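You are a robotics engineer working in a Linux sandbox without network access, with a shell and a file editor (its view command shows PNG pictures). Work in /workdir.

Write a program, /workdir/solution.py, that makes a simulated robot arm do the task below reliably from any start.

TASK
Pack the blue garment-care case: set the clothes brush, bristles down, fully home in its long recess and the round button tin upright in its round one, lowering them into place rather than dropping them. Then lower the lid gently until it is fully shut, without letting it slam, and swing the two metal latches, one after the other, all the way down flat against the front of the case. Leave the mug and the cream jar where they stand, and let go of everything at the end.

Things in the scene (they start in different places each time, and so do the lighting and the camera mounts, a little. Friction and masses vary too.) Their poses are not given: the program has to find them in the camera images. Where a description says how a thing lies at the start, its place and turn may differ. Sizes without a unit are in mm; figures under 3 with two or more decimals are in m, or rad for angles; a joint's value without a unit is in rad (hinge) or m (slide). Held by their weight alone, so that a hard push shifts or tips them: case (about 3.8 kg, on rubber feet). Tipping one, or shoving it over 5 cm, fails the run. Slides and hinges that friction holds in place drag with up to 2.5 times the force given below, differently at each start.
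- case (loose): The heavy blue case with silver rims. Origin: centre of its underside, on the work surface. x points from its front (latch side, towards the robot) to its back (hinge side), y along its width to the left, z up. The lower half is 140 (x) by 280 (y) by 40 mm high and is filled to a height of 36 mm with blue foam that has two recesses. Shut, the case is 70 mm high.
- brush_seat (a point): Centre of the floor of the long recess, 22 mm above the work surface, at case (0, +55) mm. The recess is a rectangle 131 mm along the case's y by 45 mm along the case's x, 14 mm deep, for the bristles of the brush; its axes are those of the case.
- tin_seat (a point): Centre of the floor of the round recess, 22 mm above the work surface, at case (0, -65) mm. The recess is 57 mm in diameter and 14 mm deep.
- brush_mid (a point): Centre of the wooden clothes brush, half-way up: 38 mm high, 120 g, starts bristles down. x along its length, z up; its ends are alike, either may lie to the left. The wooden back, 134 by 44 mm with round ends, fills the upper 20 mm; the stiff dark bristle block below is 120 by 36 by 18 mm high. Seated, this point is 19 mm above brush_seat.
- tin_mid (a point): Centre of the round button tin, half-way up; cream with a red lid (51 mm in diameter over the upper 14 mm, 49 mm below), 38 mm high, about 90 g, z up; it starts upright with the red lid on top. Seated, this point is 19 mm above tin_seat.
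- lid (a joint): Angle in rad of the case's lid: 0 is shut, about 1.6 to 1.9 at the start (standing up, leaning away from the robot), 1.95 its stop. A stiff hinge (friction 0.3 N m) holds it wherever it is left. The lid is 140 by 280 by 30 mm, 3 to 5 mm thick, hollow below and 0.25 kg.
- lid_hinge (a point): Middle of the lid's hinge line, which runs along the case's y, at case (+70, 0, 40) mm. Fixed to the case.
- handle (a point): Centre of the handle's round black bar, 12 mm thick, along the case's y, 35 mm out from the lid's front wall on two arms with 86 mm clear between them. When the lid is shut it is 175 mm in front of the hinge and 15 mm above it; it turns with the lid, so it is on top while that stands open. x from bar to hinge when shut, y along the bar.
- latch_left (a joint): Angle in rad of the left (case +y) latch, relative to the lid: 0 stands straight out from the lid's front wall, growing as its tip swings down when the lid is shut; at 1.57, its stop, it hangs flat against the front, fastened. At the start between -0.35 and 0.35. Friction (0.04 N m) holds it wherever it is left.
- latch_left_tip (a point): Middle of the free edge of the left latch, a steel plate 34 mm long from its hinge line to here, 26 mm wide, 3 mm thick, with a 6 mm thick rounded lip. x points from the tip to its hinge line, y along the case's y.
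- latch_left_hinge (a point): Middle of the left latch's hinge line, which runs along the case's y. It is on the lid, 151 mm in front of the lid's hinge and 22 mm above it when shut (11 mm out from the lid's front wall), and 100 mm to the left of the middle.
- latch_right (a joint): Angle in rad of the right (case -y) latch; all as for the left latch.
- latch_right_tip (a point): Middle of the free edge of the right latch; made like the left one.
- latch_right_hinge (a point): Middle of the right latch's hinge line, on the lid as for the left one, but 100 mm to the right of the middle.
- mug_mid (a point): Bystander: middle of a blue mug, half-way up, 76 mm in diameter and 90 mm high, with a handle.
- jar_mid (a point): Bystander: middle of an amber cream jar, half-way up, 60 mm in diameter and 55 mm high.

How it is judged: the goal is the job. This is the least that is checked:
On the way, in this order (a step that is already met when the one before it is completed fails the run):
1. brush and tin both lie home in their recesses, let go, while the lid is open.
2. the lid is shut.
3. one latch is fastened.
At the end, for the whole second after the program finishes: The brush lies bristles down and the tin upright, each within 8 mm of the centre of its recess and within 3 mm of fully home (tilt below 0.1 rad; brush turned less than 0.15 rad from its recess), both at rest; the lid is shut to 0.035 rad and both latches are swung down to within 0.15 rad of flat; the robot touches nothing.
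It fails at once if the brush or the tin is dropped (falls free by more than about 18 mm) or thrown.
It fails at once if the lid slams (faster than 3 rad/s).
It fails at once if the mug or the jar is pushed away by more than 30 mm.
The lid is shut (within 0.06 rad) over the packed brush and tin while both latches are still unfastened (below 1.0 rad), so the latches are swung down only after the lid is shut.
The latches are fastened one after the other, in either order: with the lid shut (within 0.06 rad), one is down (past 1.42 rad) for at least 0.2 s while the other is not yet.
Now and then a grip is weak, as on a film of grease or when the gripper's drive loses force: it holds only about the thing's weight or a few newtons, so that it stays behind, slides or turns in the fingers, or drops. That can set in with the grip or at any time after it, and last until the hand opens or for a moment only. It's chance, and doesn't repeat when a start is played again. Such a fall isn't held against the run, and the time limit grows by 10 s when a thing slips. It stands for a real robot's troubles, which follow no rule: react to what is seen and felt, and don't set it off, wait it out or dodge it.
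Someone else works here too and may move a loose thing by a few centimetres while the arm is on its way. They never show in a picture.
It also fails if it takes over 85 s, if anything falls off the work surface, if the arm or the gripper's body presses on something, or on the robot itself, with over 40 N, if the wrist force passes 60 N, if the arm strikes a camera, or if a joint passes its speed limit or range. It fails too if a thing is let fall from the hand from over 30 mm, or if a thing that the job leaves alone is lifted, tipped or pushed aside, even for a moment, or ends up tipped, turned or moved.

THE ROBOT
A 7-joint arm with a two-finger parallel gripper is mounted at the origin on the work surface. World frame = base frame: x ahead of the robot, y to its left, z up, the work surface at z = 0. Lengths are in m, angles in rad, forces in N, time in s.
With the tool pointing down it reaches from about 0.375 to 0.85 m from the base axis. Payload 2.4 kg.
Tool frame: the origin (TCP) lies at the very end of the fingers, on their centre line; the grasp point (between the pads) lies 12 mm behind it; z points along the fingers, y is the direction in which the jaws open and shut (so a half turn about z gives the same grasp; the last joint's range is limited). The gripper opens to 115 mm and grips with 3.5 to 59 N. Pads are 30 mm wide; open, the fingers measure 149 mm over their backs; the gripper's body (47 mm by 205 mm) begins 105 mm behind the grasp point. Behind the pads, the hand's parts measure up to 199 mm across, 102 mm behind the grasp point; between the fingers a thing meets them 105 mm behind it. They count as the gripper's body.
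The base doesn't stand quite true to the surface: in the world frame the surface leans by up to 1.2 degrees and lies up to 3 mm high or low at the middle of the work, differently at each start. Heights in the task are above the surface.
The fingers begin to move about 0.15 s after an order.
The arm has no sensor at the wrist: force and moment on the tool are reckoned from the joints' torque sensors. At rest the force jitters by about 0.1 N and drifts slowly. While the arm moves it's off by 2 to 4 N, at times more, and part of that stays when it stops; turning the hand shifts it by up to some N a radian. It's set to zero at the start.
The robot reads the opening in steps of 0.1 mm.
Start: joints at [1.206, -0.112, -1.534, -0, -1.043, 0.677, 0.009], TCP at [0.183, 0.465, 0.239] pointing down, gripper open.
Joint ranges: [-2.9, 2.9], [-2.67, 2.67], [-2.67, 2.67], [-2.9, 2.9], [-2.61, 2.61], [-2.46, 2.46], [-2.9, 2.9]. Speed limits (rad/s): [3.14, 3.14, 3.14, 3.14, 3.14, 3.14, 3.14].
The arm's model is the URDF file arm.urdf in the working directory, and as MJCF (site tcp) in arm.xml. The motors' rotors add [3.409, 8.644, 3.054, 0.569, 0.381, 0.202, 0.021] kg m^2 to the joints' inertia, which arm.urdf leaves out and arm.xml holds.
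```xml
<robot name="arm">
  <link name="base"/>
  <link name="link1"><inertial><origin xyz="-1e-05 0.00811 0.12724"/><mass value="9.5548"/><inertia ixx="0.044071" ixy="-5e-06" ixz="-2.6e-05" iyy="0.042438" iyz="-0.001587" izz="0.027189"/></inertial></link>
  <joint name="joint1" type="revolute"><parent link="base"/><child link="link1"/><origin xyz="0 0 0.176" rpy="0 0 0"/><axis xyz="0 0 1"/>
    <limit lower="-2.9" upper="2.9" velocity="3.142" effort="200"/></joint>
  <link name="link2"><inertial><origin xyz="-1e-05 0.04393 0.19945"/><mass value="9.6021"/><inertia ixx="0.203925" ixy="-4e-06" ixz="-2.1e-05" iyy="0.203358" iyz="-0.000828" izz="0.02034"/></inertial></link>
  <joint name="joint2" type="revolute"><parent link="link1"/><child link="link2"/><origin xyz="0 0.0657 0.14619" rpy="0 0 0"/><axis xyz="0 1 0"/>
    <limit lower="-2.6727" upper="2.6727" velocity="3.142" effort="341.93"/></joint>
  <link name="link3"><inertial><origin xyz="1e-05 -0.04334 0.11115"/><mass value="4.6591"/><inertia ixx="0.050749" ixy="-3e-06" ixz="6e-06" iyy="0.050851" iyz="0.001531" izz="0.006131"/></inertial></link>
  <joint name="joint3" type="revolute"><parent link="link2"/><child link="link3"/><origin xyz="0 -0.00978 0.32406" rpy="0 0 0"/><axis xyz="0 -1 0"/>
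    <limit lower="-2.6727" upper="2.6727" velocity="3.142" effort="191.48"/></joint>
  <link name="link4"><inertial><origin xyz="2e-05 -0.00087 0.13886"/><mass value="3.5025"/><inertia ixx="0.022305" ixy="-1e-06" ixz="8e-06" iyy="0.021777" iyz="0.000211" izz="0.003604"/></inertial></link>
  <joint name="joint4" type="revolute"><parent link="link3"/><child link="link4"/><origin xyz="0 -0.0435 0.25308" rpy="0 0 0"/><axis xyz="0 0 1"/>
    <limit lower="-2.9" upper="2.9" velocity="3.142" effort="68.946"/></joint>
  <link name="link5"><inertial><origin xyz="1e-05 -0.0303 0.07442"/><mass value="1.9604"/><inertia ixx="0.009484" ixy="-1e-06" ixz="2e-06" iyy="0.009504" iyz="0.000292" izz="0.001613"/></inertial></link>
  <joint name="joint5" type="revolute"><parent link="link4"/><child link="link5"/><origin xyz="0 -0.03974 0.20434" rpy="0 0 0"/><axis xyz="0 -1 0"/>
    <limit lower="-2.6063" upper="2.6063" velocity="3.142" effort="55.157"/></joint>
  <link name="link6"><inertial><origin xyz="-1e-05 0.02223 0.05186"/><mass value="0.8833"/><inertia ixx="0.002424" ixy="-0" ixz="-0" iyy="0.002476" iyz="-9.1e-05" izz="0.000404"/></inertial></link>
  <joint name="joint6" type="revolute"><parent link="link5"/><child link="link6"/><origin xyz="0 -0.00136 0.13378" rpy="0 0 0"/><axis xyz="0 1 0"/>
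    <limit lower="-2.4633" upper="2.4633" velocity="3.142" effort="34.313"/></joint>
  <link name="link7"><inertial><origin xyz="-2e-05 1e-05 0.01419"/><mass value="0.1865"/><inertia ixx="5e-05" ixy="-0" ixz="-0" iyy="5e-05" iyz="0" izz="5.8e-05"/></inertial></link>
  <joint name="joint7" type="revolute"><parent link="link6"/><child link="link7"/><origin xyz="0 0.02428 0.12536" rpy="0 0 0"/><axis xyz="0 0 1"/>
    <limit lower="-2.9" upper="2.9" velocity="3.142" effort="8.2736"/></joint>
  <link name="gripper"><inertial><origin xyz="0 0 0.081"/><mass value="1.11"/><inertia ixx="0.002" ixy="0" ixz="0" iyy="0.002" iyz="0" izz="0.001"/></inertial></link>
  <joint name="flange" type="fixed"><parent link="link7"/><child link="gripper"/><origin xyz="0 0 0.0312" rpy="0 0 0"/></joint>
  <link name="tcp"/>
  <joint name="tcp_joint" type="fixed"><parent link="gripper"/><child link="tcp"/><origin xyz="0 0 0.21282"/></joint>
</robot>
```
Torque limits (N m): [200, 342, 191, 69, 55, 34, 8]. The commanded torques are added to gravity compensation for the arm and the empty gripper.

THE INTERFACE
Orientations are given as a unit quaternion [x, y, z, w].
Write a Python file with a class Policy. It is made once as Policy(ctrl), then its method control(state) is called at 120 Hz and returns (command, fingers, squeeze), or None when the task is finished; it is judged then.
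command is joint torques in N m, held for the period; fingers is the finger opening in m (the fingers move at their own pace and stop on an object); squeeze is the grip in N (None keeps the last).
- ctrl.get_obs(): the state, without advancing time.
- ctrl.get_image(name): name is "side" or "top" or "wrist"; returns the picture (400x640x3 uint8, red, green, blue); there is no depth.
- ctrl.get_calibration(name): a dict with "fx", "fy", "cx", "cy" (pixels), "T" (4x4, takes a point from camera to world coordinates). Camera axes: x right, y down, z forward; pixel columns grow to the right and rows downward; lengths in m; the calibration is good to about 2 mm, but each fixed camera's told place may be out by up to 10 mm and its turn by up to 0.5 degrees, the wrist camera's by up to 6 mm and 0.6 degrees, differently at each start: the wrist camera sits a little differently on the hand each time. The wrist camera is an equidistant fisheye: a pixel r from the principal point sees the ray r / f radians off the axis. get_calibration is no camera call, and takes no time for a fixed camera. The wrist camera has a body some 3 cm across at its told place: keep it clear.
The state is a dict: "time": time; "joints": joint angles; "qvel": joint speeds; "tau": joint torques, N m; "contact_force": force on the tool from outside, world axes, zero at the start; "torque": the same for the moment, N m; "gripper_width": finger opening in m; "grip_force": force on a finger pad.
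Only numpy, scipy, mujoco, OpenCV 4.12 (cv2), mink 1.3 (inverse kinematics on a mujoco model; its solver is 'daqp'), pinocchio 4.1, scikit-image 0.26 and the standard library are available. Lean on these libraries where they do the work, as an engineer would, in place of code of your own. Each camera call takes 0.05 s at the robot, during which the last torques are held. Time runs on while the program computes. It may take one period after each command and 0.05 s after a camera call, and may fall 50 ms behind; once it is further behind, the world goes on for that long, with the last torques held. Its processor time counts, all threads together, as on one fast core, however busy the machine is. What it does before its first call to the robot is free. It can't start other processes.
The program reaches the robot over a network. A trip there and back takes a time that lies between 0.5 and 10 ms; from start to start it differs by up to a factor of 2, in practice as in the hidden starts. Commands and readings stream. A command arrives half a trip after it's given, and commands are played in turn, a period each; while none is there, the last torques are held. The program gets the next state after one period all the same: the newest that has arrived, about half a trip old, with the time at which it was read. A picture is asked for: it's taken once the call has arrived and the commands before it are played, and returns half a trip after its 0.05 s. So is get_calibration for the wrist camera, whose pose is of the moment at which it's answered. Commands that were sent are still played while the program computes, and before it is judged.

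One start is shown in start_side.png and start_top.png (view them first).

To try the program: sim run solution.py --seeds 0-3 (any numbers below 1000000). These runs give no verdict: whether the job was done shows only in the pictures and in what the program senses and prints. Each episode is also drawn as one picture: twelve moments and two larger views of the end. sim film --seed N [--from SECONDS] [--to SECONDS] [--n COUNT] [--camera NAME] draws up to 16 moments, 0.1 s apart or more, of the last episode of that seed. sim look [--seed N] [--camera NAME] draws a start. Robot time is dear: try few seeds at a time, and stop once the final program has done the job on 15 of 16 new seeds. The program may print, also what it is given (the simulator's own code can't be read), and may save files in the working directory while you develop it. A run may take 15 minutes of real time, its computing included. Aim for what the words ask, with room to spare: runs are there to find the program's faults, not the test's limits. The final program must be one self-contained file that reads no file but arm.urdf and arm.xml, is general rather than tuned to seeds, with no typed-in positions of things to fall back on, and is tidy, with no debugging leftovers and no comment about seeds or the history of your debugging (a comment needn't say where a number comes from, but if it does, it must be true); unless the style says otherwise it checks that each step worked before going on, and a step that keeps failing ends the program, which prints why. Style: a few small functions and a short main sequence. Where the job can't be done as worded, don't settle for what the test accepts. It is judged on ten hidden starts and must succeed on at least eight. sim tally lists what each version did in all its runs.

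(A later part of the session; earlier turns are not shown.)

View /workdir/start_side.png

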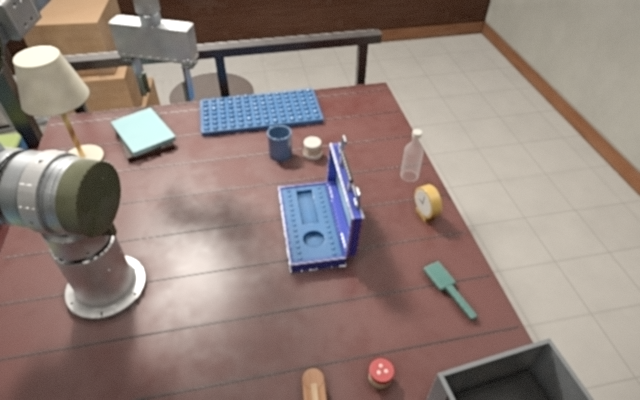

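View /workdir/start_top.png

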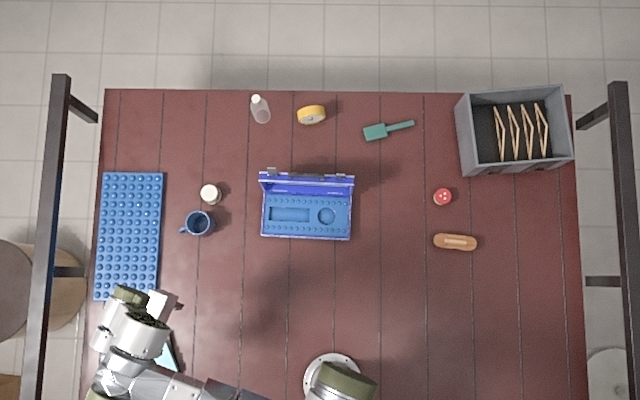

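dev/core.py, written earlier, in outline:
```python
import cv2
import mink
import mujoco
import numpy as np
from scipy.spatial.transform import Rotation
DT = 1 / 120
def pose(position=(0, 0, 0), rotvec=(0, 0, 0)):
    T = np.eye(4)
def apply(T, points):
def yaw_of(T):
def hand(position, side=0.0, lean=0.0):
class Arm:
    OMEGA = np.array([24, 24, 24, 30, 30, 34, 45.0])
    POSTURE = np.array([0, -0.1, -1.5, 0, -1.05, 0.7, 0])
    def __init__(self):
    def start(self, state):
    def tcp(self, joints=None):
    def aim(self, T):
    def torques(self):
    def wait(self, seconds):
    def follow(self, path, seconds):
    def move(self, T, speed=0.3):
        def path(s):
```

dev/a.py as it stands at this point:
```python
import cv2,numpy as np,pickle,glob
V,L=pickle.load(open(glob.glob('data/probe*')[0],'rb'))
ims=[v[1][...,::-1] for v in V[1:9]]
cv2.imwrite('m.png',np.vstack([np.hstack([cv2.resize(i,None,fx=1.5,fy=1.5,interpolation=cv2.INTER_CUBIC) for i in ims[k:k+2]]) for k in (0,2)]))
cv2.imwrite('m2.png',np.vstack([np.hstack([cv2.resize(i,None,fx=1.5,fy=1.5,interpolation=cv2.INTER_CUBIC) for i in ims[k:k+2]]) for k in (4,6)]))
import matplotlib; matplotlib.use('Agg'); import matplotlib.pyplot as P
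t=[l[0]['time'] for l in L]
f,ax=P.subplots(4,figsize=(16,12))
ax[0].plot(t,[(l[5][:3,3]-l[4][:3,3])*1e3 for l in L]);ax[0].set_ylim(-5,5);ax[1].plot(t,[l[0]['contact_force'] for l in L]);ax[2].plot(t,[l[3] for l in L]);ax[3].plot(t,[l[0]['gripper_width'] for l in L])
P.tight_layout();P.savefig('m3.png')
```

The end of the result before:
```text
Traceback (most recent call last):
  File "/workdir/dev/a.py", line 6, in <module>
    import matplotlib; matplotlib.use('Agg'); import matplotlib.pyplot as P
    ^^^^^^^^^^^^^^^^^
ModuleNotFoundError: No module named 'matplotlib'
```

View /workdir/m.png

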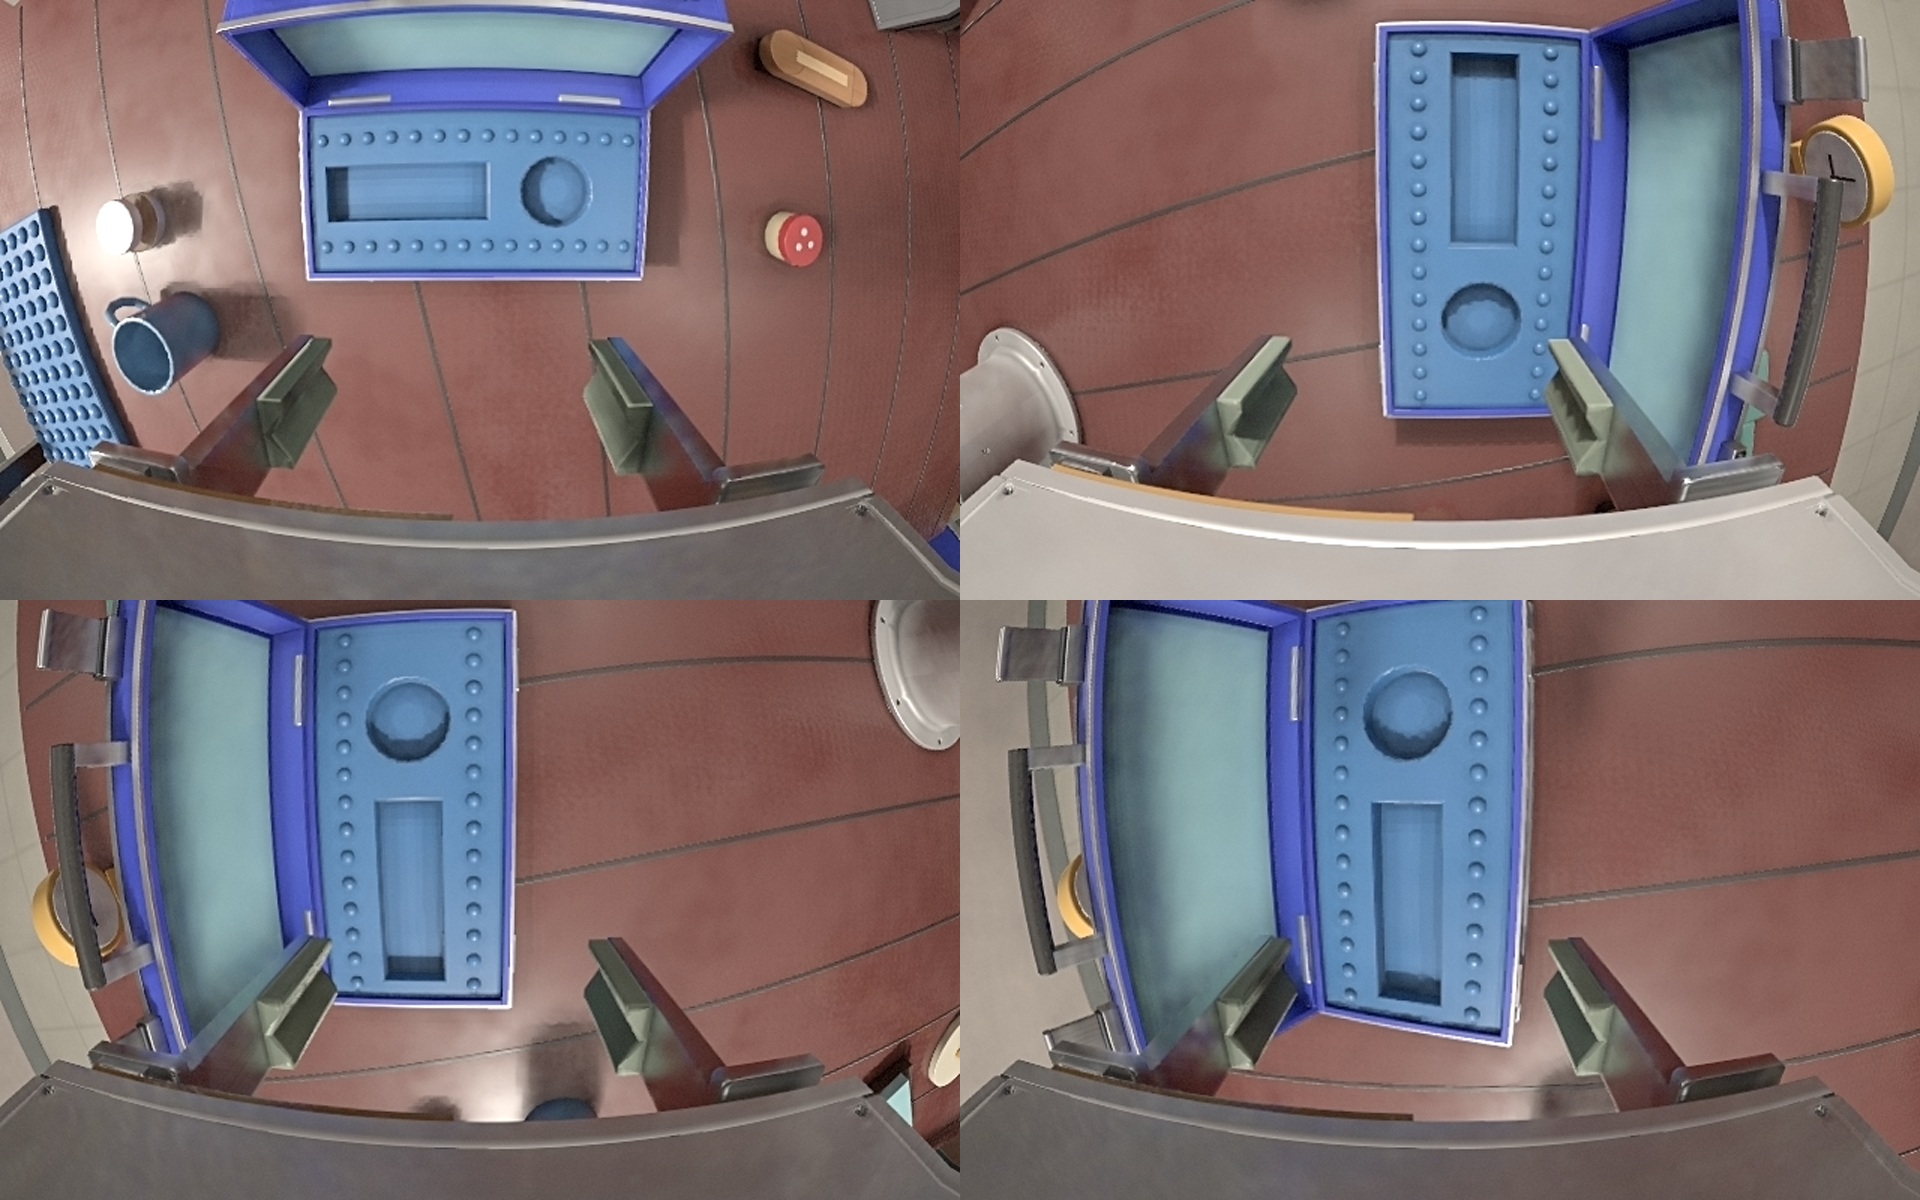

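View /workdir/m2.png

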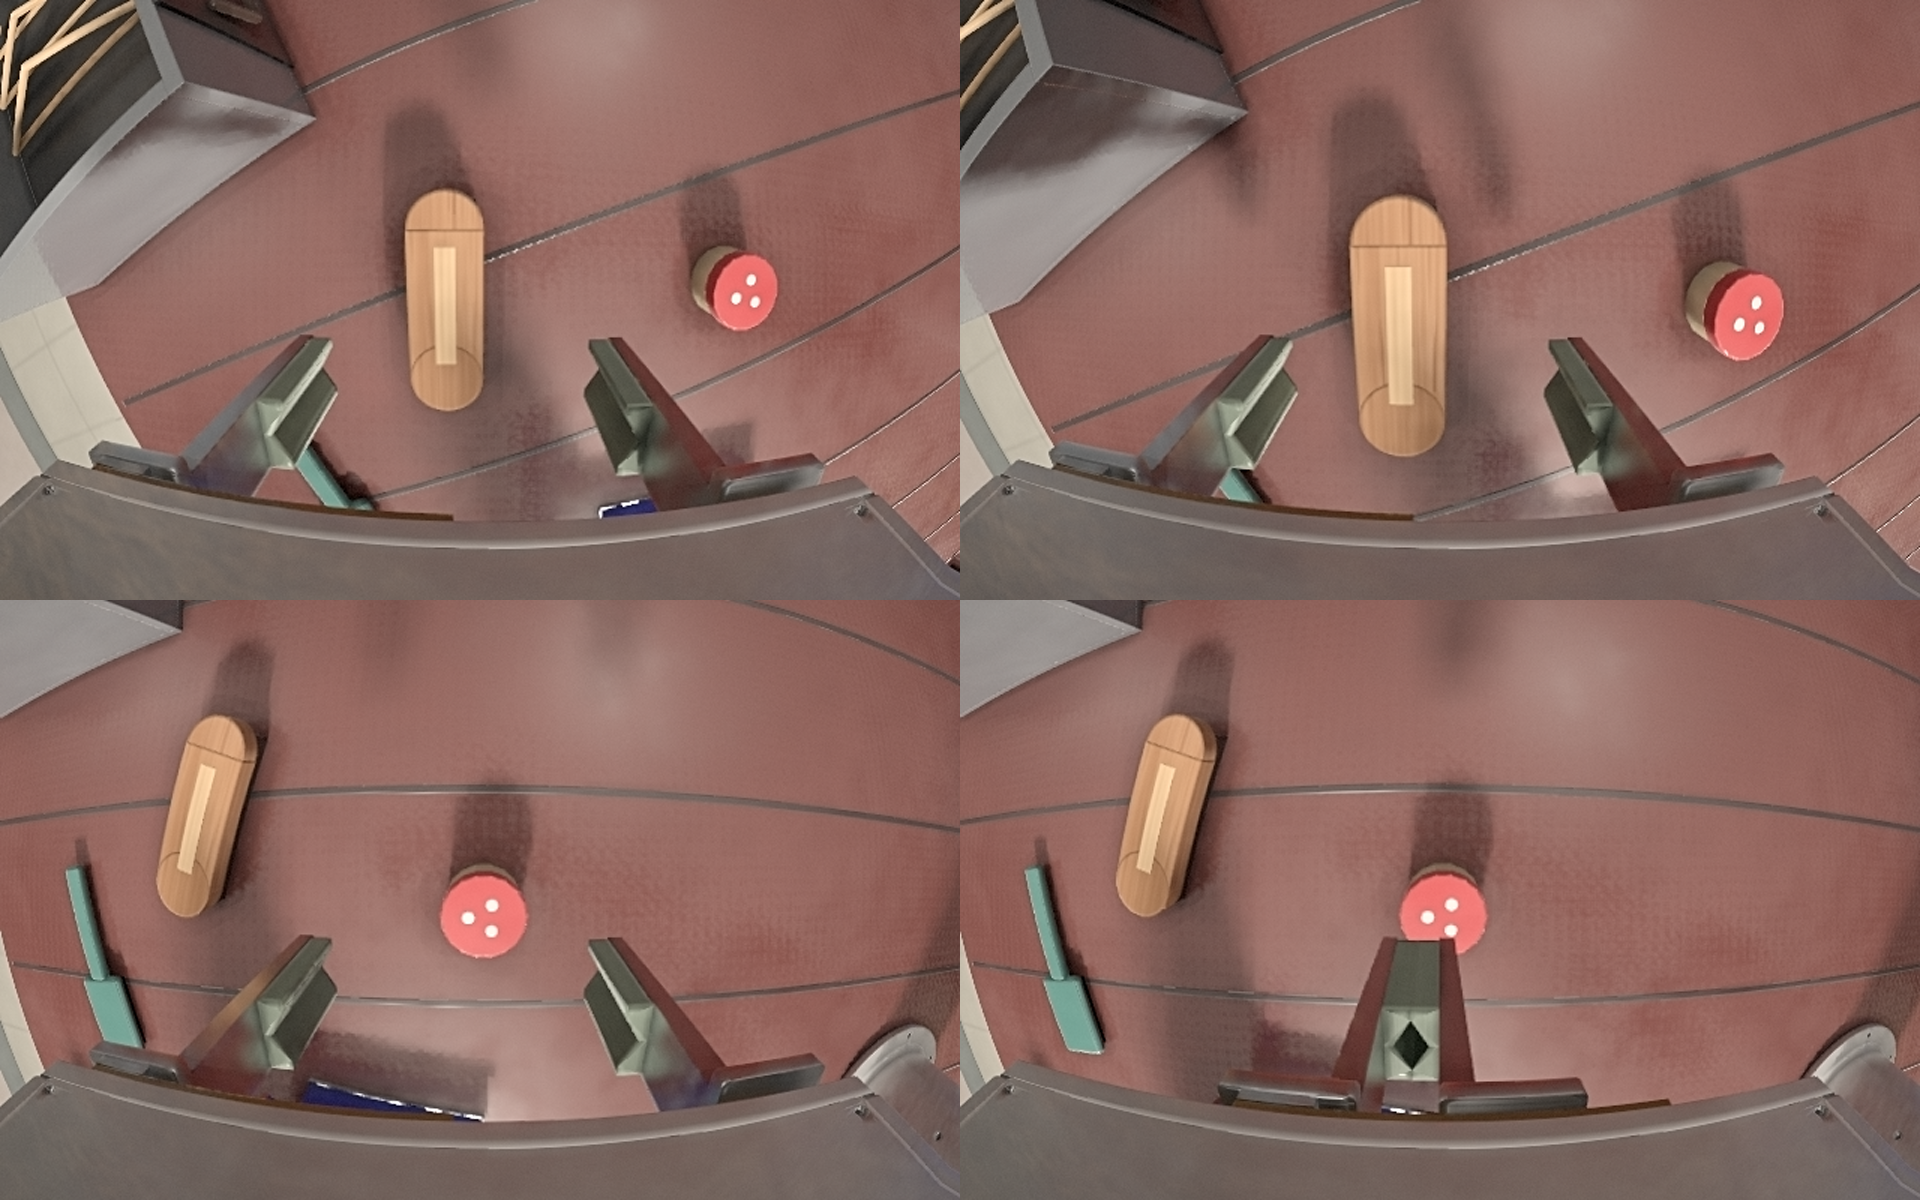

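```bash
cd /workdir; cat > dev/plot.py <<'E'
import cv2,numpy as np
def plot(t,series,fn,W=1800,H=260):
    out=[]
    t=np.array(t)
    for name,y,lim in series:
        y=np.array(y,float).reshape(len(t),-1); lo,hi=lim or (y.min(),y.max()+1e-9)
        im=np.full((H,W,3),255,np.uint8); X=lambda a:((a-t[0])/(t[-1]-t[0])*(W-1))
        for s in range(int(t[0])+1,int(t[-1])+1):
            cv2.line(im,(int(X(s)),0),(int(X(s)),H),(225,)*3); cv2.putText(im,str(s),(int(X(s)),H-3),0,.35,(0,0,0))
        z=int((hi)/(hi-lo)*H); cv2.line(im,(0,z),(W,z),(180,)*3)
        for k in range(y.shape[1]):
            cv2.polylines(im,[np.c_[X(t),np.clip((hi-y[:,k])/(hi-lo),0,1)*(H-1)].astype(np.int32)],False,[(0,0,255),(0,160,0),(255,0,0),(0,160,200),(200,0,200),(160,160,0),(0,0,0)][k%7])
        cv2.putText(im,f'{name} [{lo:.3g},{hi:.3g}]',(5,15),0,.5,(0,0,0)); im[-1]=0; out.append(im)
    cv2.imwrite(fn,np.vstack(out))
E
cat > dev/a.py <<'E'
import cv2,numpy as np,pickle,glob
from plot import plot
V,L=pickle.load(open(glob.glob('data/probe*')[0],'rb'))
im=V[3][1][...,::-1][0:290,180:370]; im2=V[2][1][...,::-1][0:290,260:450]
z=lambda i:cv2.resize(i,None,fx=4.5,fy=4.5,interpolation=cv2.INTER_NEAREST)
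cv2.imwrite('m.png',np.hstack([z(im),z(im2)]))
t=[l[0]['time'] for l in L]
plot(t,[('err',[(l[5][:3,3]-l[4][:3,3])*1e3 for l in L],(-8,8)),('F',[l[0]['contact_force'] for l in L],None),('tau',[l[3] for l in L],None),('qerr',[l[0]['joints']-l[1]+2/120*l[2] for l in L],(-.01,.01)),('w',[l[0]['gripper_width'] for l in L],None)],'m3.png')
E
python dev/a.py
```

View /workdir/m.png

View /workdir/m3.png

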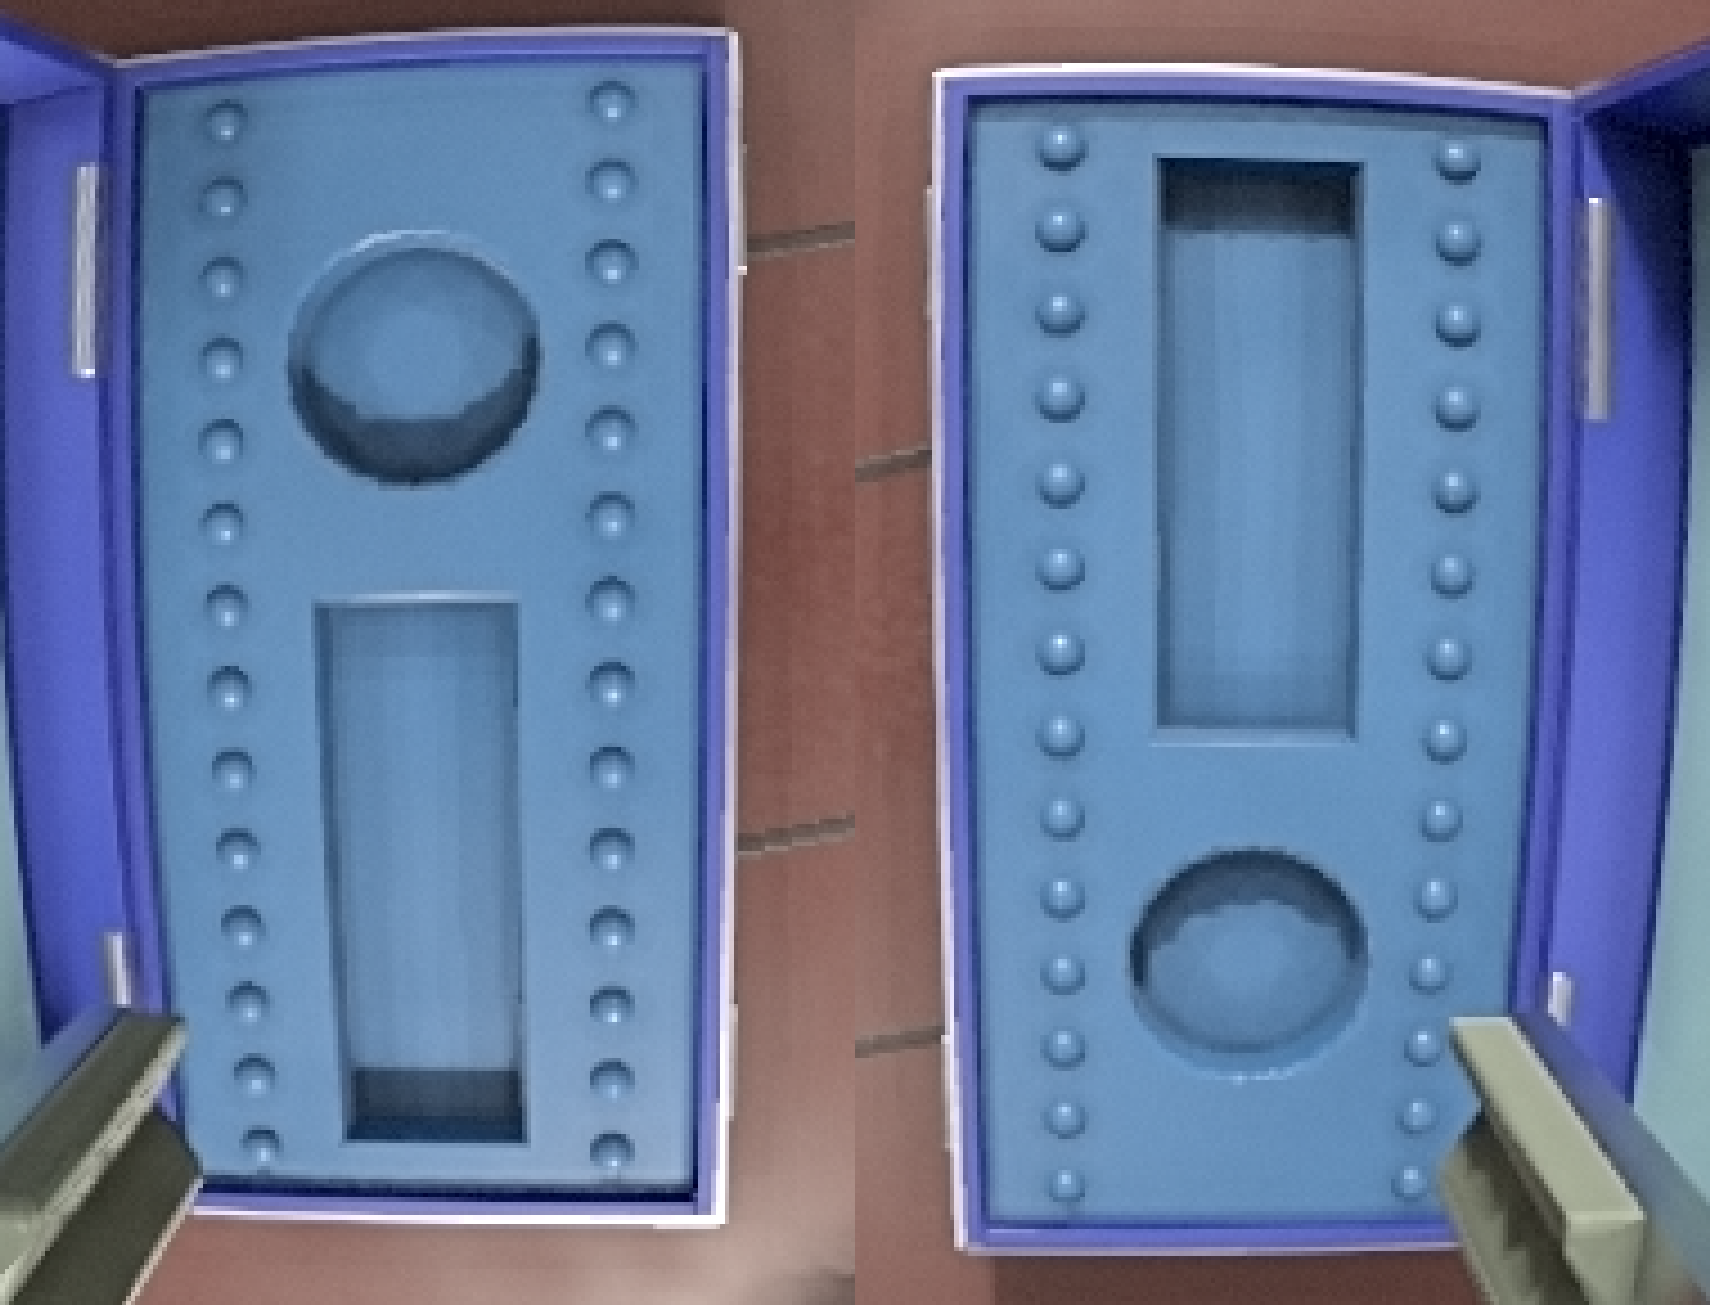

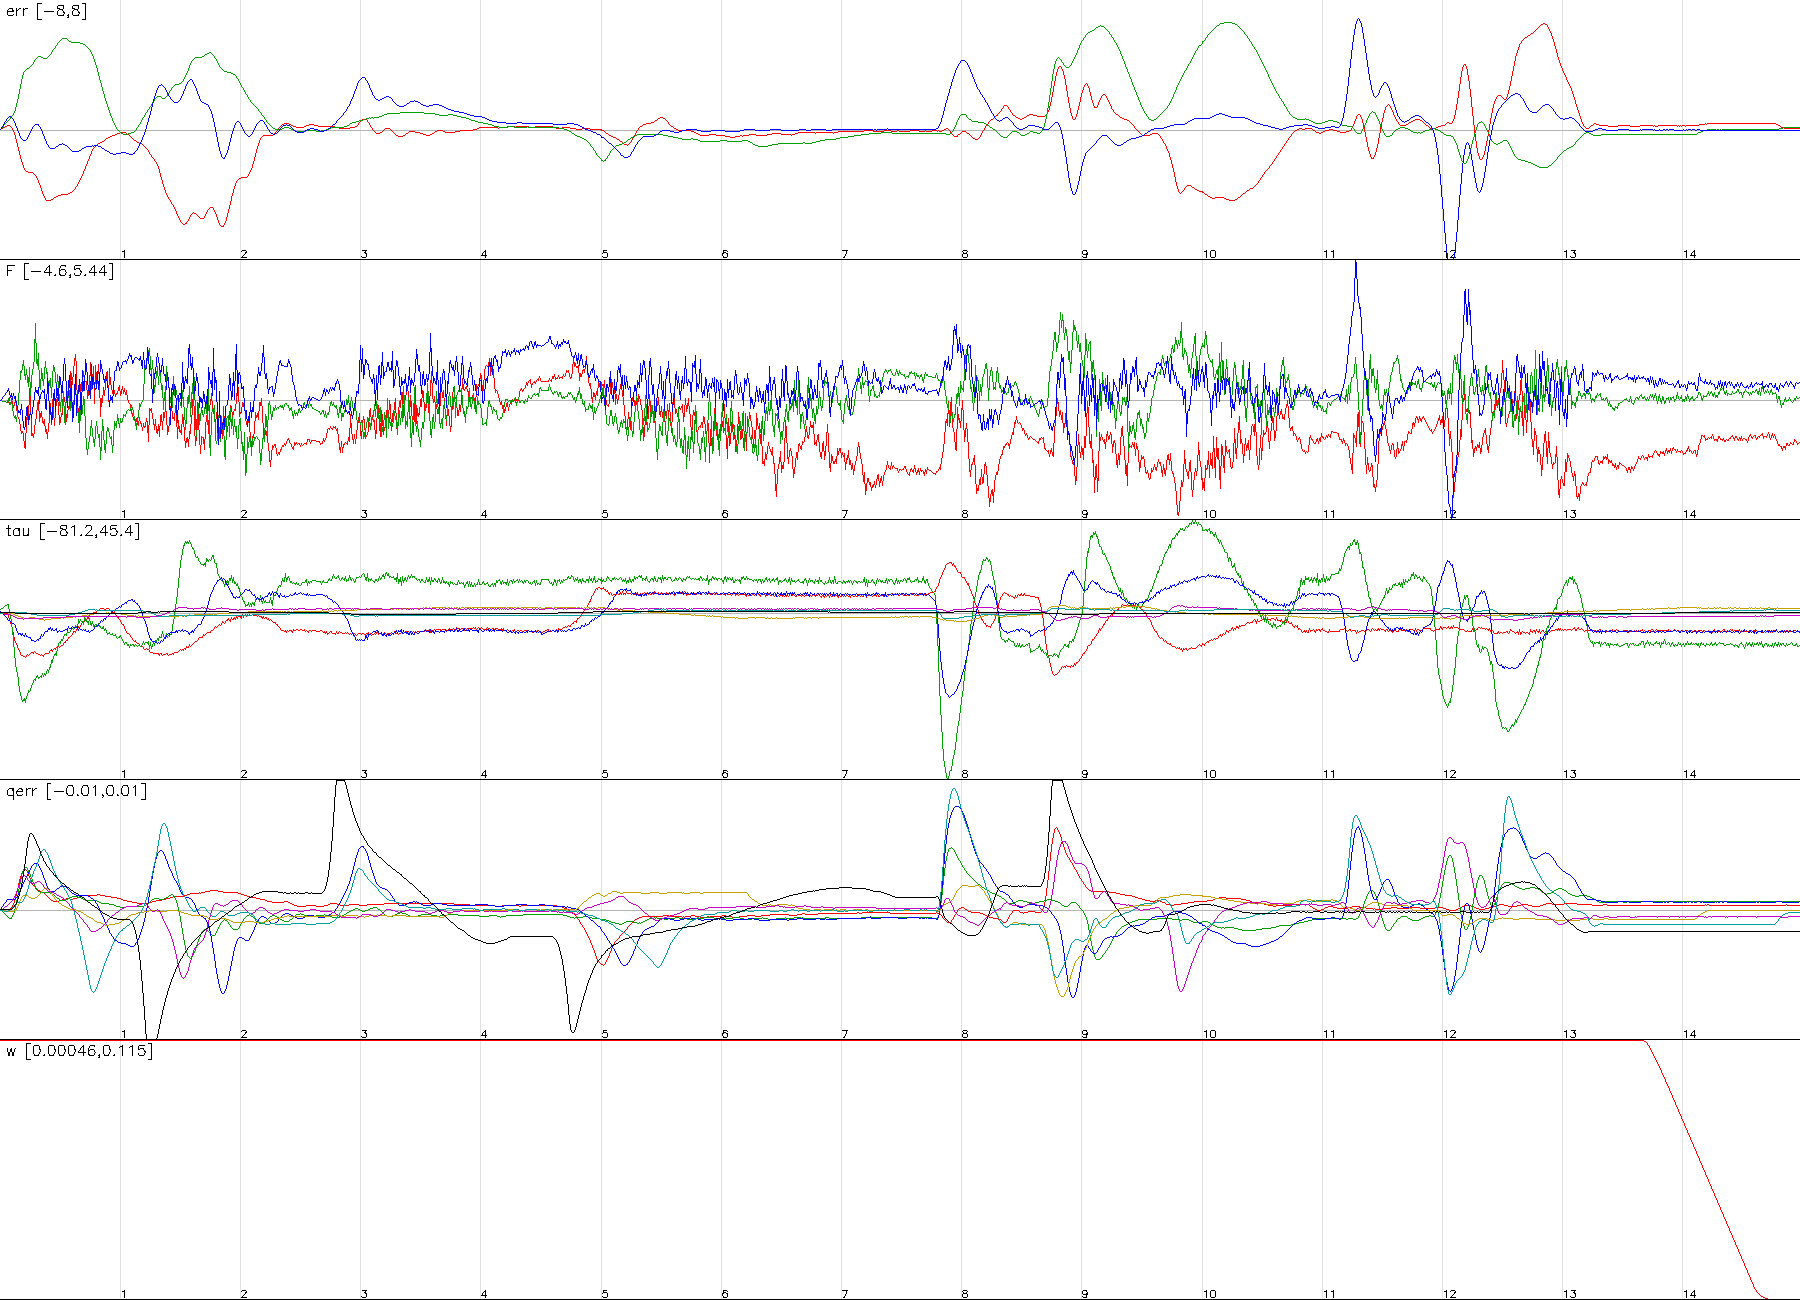

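```bash
cd /workdir; cat > dev/fr.py <<'E'
import sys; sys.path.insert(0,'dev')
from core import *
import pickle,glob
from scipy.ndimage import gaussian_filter1d as g
V,L=pickle.load(open(sorted(glob.glob('data/probe*'))[0],'rb'))
a=Arm(); m,d=a.model,a.data
q=np.array([l[0]['joints'] for l in L]); v=g(np.array([l[0]['qvel'] for l in L]),2,axis=0); acc=np.gradient(v,DT,axis=0); tau=g(np.roll(np.array([l[3] for l in L]),2,0),2,axis=0)
m.opt.gravity[:]=0; R=[]
for i in range(len(q)):
    d.qpos[:]=q[i];d.qvel[:]=v[i];d.qacc[:]=acc[i];mujoco.mj_inverse(m,d);R.append(tau[i]-d.qfrc_inverse)
R=np.array(R)
for j in range(7):
    k=abs(v[:,j])>.02; A=np.c_[np.sign(v[k,j]),v[k,j],np.ones(k.sum())]; x=np.linalg.lstsq(A,R[k,j])[0]; print(j,x.round(2),(R[k,j]-A@x).std().round(2))
E
python dev/fr.py
cat > dev/vis.py <<'E'
from dataclasses import dataclass
from typing import Callable
from scipy.optimize import least_squares

def outline(half_x, half_y, radius, spacing):
    """Points and outward normals round a rectangle with rounded corners."""
    points, normals = [], []
    corners = np.array([(1, 1), (-1, 1), (-1, -1), (1, -1)]) * (half_x - radius, half_y - radius)
    for k, corner in enumerate(corners):
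        n = round(radius * np.pi / 2 / spacing)
        for angle in (k + (np.arange(n) + 0.5) / max(n, 1)) * np.pi / 2:
            normals.append((np.cos(angle), np.sin(angle)))
            points.append(corner + radius * np.array(normals[-1]))
        side = corners[(k + 1) % 4] - corner
        for s in np.linspace(0, 1, round(np.linalg.norm(side) / spacing) + 2)[1:-1]:
            normals.append((np.cos((k + 1) * np.pi / 2), np.sin((k + 1) * np.pi / 2)))
            points.append(corner + s * side + radius * np.array(normals[-1]))
    return np.array(points), np.array(normals)

@dataclass
class Shape:
    name: str
    size: tuple
    top: float
    flank: float
    colour: Callable
    contrast: float

FOAM = Shape("case", (0.066, 0.136, 0), 0.036, 0.040, lambda r, g, b: np.minimum(g - r, b - g), 30)
BRUSH = Shape("brush", (0.022, 0.067, 0.022), 0.038, 0.018, lambda r, g, b: np.minimum(r - g, g - b), 25)
TIN = Shape("tin", (0.0255, 0.0255, 0.0255), 0.038, 0.024, lambda r, g, b: r - g - abs(g - b) - 45, 45)

class View:
    def __init__(self, image, lens, fisheye):
        self.rgb = cv2.split(image.astype(np.float32))
        self.focal = np.array([lens["fx"], lens["fy"]])
        self.centre = np.array([lens["cx"], lens["cy"]])
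        self.T, self.fisheye = np.array(lens["T"]), fisheye

    def project(self, points, shift=np.eye(4)):
        T = self.T @ shift
        p = (points - T[:3, 3]) @ T[:3, :3]
        off = np.hypot(p[:, 0], p[:, 1]) + 1e-9
        scale = np.arctan2(off, p[:, 2]) / off if self.fisheye else 1 / p[:, 2]
        return self.centre + self.focal * p[:, :2] * scale[:, None]

def sample(plane, pixels):
    return cv2.remap(plane, pixels.astype(np.float32), None, cv2.INTER_LINEAR, borderMode=cv2.BORDER_REPLICATE)

def search(view, shape, around, span, turn, cell=0.003):
    hx, hy, radius = shape.size
    ring = 0.012
    k = int((np.hypot(hx, hy) + ring) / cell)
    n = int(span / cell) + k
    grid = np.stack(np.meshgrid(*[np.arange(-n, n + 1) * cell] * 2, indexing="ij"), -1)
    plane = apply(around, np.c_[grid.reshape(-1, 2), np.full(grid.size // 2, shape.top)])
    colour = np.clip(shape.colour(*view.rgb) / shape.contrast, 0, 1)
    flat = sample(colour, view.project(plane).reshape(grid.shape))
    patch = grid[n - k:n + k + 1, n - k:n + k + 1]
    best = (-np.inf, None)
    for yaw in np.linspace(-turn, turn, 2 * round(turn / 0.06) + 1):
        q = abs(patch @ pose(rotvec=(0, 0, yaw))[:2, :2]) - (hx - radius, hy - radius)
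        distance = np.linalg.norm(np.maximum(q, 0), axis=-1) + np.minimum(q.max(-1), 0) - radius
        inside, outside = (distance < 0) & (distance > -2 * ring), (distance > 0) & (distance < ring)
        template = inside / inside.sum() - outside / outside.sum()
        _, score, _, (j, i) = cv2.minMaxLoc(cv2.matchTemplate(flat, template.astype(np.float32), cv2.TM_CCORR))
        if score > best[0]:
            best = score, around @ pose((*grid[i + k, j + k], 0), (0, 0, yaw))
    return best

def find_edges(view, plane, shape, T, shift, reach):
    xy, normals = outline(*shape.size, max(shape.size) / 16)
    eye = apply(np.linalg.inv(T), view.T[:3, 3])
    z = np.where(((eye[:2] - xy) * normals).sum(1) > 0, shape.flank, shape.top)
    points = np.c_[xy, z]
    pixels = view.project(apply(T, points), shift)
    along = view.project(apply(T, np.c_[xy + 1e-3 * normals[:, ::-1] * (-1, 1), z]), shift) - pixels
    across = along[:, ::-1] * (-1, 1) / np.linalg.norm(along, axis=1, keepdims=True)
    steps = np.arange(-reach - 1.5, reach + 1.6, 0.5)
    profile = sample(plane, pixels[:, None] + steps[:, None] * across[:, None])
    fall = profile[:, :-4] - profile[:, 4:]
    k = fall[:, 1:-1].argmax(1) + 1
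    before, peak, after = (fall[np.arange(len(k)), k + i] for i in (-1, 0, 1))
    good = (peak > 0.25 * shape.contrast) & (peak >= before) & (peak >= after)
    offset = steps[k + 2] + 0.25 * (after - before) / np.maximum(2 * peak - before - after, 1e-6)
    edges = pixels + offset[:, None] * across
    return points[good], edges[good], across[good], len(good)

MOUNT_SPREAD = np.array([0.004] * 3 + [0.007] * 3)
def fit(views, shape, start, spread, calibrate=False, reaches=(10, 5, 3, 2)):
    spread = np.r_[spread, MOUNT_SPREAD] if calibrate else np.array(spread)
    planes = [cv2.GaussianBlur(shape.colour(*v.rgb), (0, 0), 0.7) for v in views]
    def unpack(x):
        x = x * spread
        return start @ pose(x[:3], x[3:6]), pose(x[6:9], x[9:]) if calibrate else np.eye(4)
    def misses(x):
        T, shift = unpack(x)
        return np.concatenate([((v.project(apply(T, p), shift) - e) * n).sum(1) for v, (p, e, n, _) in zip(views, found)])
    x = np.zeros(len(spread))
    for reach in reaches:
        found = [find_edges(v, plane, shape, *unpack(x), reach) for v, plane in zip(views, planes)]
        weight = 1 / np.hypot(1, misses(x) / (0.3 * reach))
        sol = least_squares(lambda x: np.r_[weight * misses(x), x], x, method="lm", max_nfev=30)
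        x = sol.x
    fit.dbg=(found,misses(x),np.sqrt(np.diag(np.linalg.inv(sol.jac.T@sol.jac)))*spread)
    return *unpack(x), (abs(misses(x)) < 1.2).sum() / sum(f[3] for f in found)
E
cat > dev/t1.py <<'E'
exec(open('dev/core.py').read()); exec(open('dev/vis.py').read())
import pickle,glob,time
np.set_printoptions(precision=2,suppress=True,linewidth=170)
def pp(T): return np.r_[T[:3,3]*1e3,Rotation.from_matrix(T[:3,:3]).as_rotvec()*57.3]
V,L=pickle.load(open(sorted(glob.glob('data/probe*'))[0],'rb'))
top=View(V[0][1],V[0][2],False); W=[View(v[1],v[2],True) for v in V[1:9]]
P={}
for s,turn in((FOAM,.8),(BRUSH,1.57),(TIN,0)):
    t=time.time(); sc,T=search(top,s,pose((.55,0,0)),.55,turn,.005); print(s.name,sc,pp(T),time.time()-t); P[s.name]=T
sc,T=search(W[0],FOAM,P['case'],.05,.12); print(sc,pp(T))
for sz in [(.066,.136,0),(.065,.135,0),(.0655,.1355,0),(.0665,.1365,0),(.067,.137,0)]:
  FOAM.size=sz
  for idx in ([0,1,2,3],[0,1,3]):
    t=time.time();C,S,sup=fit([W[i] for i in idx],FOAM,T,[.02,.02,.01,.02,.02,.1],True,(16,10,6,3,2,2)); print(sz,idx,pp(C),pp(S),round(sup,2),fit.dbg[1].std().round(2),np.median(abs(fit.dbg[1])).round(2),round(time.time()-t,3))
print(fit.dbg[2]*1e3)
FOAM.size=(.066,.136,0)
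C,S,sup=fit(W[:4],FOAM,T,[.02,.02,.01,.02,.02,.1],True,(16,10,6,3,2,2))
k=0;ims=[]
for v,(p,e,n,_) in zip(V[1:],fit.dbg[0]):
    im=cv2.resize(v[1][...,::-1],None,fx=1.5,fy=1.5); r=fit.dbg[1][k:k+len(p)];k+=len(p)
    for a,b,c in zip(e,n,r): cv2.line(im,tuple(((a+.5)*1.5).astype(int)),tuple(((a+.5-b*c*20)*1.5).astype(int)),(0,255,255))
    ims.append(im)
cv2.imwrite('m.png',np.vstack([np.hstack(ims[:2]),np.hstack(ims[2:])]))
for w in W: w.T=w.T@S
for i in range(4): T2,_,sup=fit([W[i]],FOAM,C,[.02,.02,.01,.02,.02,.1]); print(i,pp(T2),sup)
for s,idx,turn in((BRUSH,[0,4,5,6],.4),(TIN,[0,4,5,6,7],0)):
  for i in idx:
    t=time.time();sc,T=search(W[i],s,P[s.name],.06,turn); T2,_,sup=fit([W[i]],s,T,[.02,.02,.02,.02,.02,.2]); print(s.name,i,round(sc,2),pp(T2),round(sup,2),'table z',(np.linalg.inv(C)@T2)[2,3].round(4),round(time.time()-t,3))
E
python dev/t1.py
```

View /workdir/m.png

```text
0 [8.49 5.23 0.14] 0.56
1 [14.92 13.12  0.18] 2.46
2 [8.85 7.82 0.08] 1.49
3 [ 2.22  1.66 -0.  ] 0.17
4 [ 1.91  0.81 -0.01] 0.18
5 [1.34 0.66 0.01] 0.11
6 [ 0.3   0.24 -0.  ] 0.01
case 0.6744909286499023 [555.    80.     0.     0.     0.   -10.58] 0.05019664764404297
brush 0.6032095551490784 [ 620.   -275.      0.      0.      0.    -20.76] 0.025348186492919922
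tin 0.6963208913803101 [ 460. -220.    0.    0.    0.    0.] 0.004384279251098633
0.8125225901603699 [536.2   77.41   0.     0.     0.   -10.58]
(0.066, 0.136, 0) [0, 1, 2, 3] [536.51  81.58   4.64   0.96   3.02 -11.64] [-3.51 -3.99  8.02  0.33  0.28 -0.11] 0.71 0.66 0.29 0.072
(0.066, 0.136, 0) [0, 1, 3] [536.65  82.96   5.14   1.34   6.31 -11.62] [ 3.89 -5.71  6.2   0.19 -0.81 -0.32] 0.73 0.77 0.47 0.058
(0.065, 0.135, 0) [0, 1, 2, 3] [536.27  81.2    4.76   0.9    2.41 -11.83] [-3.55 -5.56 11.27  0.15  0.25  0.02] 0.75 0.59 0.3 0.066
(0.065, 0.135, 0) [0, 1, 3] [535.75  82.28   7.82   1.51   6.38 -11.56] [ 4.14 -6.48  7.95  0.01 -0.91 -0.41] 0.74 0.75 0.45 0.058
(0.0655, 0.1355, 0) [0, 1, 2, 3] [536.37  81.37   4.69   0.93   2.73 -11.74] [-3.41 -4.82  9.72  0.23  0.24 -0.05] 0.73 0.6 0.27 0.066
(0.0655, 0.1355, 0) [0, 1, 3] [535.93  82.45   7.53   1.47   6.55 -11.59] [ 4.22 -5.77  6.47  0.09 -0.92 -0.39] 0.73 0.72 0.37 0.054
(0.0665, 0.1365, 0) [0, 1, 2, 3] [536.88  82.11   4.38   0.96   3.03 -11.59] [-3.36 -3.51  5.86  0.37  0.27 -0.15] 0.69 0.73 0.26 0.07
(0.0665, 0.1365, 0) [0, 1, 3] [538.35  83.16   0.49   0.77   1.17 -11.77] [-2.58 -6.08  6.97  0.12  0.18 -0.06] 0.74 0.41 0.2 0.058
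(0.067, 0.137, 0) [0, 1, 2, 3] [538.39  83.65   1.95   0.82   1.27 -11.74] [-2.31 -5.4   3.42  0.1   0.09 -0.12] 0.77 0.39 0.2 0.074
(0.067, 0.137, 0) [0, 1, 3] [538.77  83.74   0.35   0.8    0.91 -11.73] [-1.79 -6.31  4.53  0.04  0.04 -0.13] 0.78 0.44 0.17 0.061
[0.33 0.29 1.9  4.23 7.65 6.54 1.34 1.56 1.89 4.34 3.94 6.13]
0 [537.17  83.72   2.82   0.46   2.61 -11.63] 0.90625
1 [536.29  80.94   5.72   0.38   3.12 -11.67] 0.8229166666666666
2 [536.09  81.51   5.12   1.23   3.74 -11.67] 0.8541666666666666
3 [536.45  83.44   4.69  -0.85   0.76 -12.73] 0.6145833333333334
brush 0 0.6 [ 610.4  -283.78  -18.67   -0.44    0.04  -21.43] 0.97 table z -0.0115 0.022
brush 4 0.67 [ 629.96 -282.35  -14.56   -0.28   -0.44  -21.33] 1.0 table z -0.0065 0.022
brush 5 0.66 [ 630.2  -282.06  -14.62   -0.65   -0.59  -21.41] 1.0 table z -0.0065 0.023
brush 6 0.59 [ 629.8  -281.76  -16.85    0.21    0.01  -21.36] 0.88 table z -0.0088 0.021
tin 0 0.76 [ 446.14 -219.82   -5.4     0.3    -0.01    6.65] 1.0 table z -0.008 0.019
tin 4 0.85 [ 448.05 -221.19  -13.27    0.01   -0.09    7.24] 0.9 table z -0.0157 0.024
tin 5 0.81 [ 447.83 -220.45  -14.18    0.01   -0.14    7.55] 0.92 table z -0.0167 0.027
tin 6 0.82 [ 447.59 -216.88  -26.2    -0.25    0.18    0.24] 1.0 table z -0.0288 0.016
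tin 7 0.72 [ 447.76 -216.85  -25.01    0.02    0.11    0.38] 0.8 table z -0.0276 0.017
```

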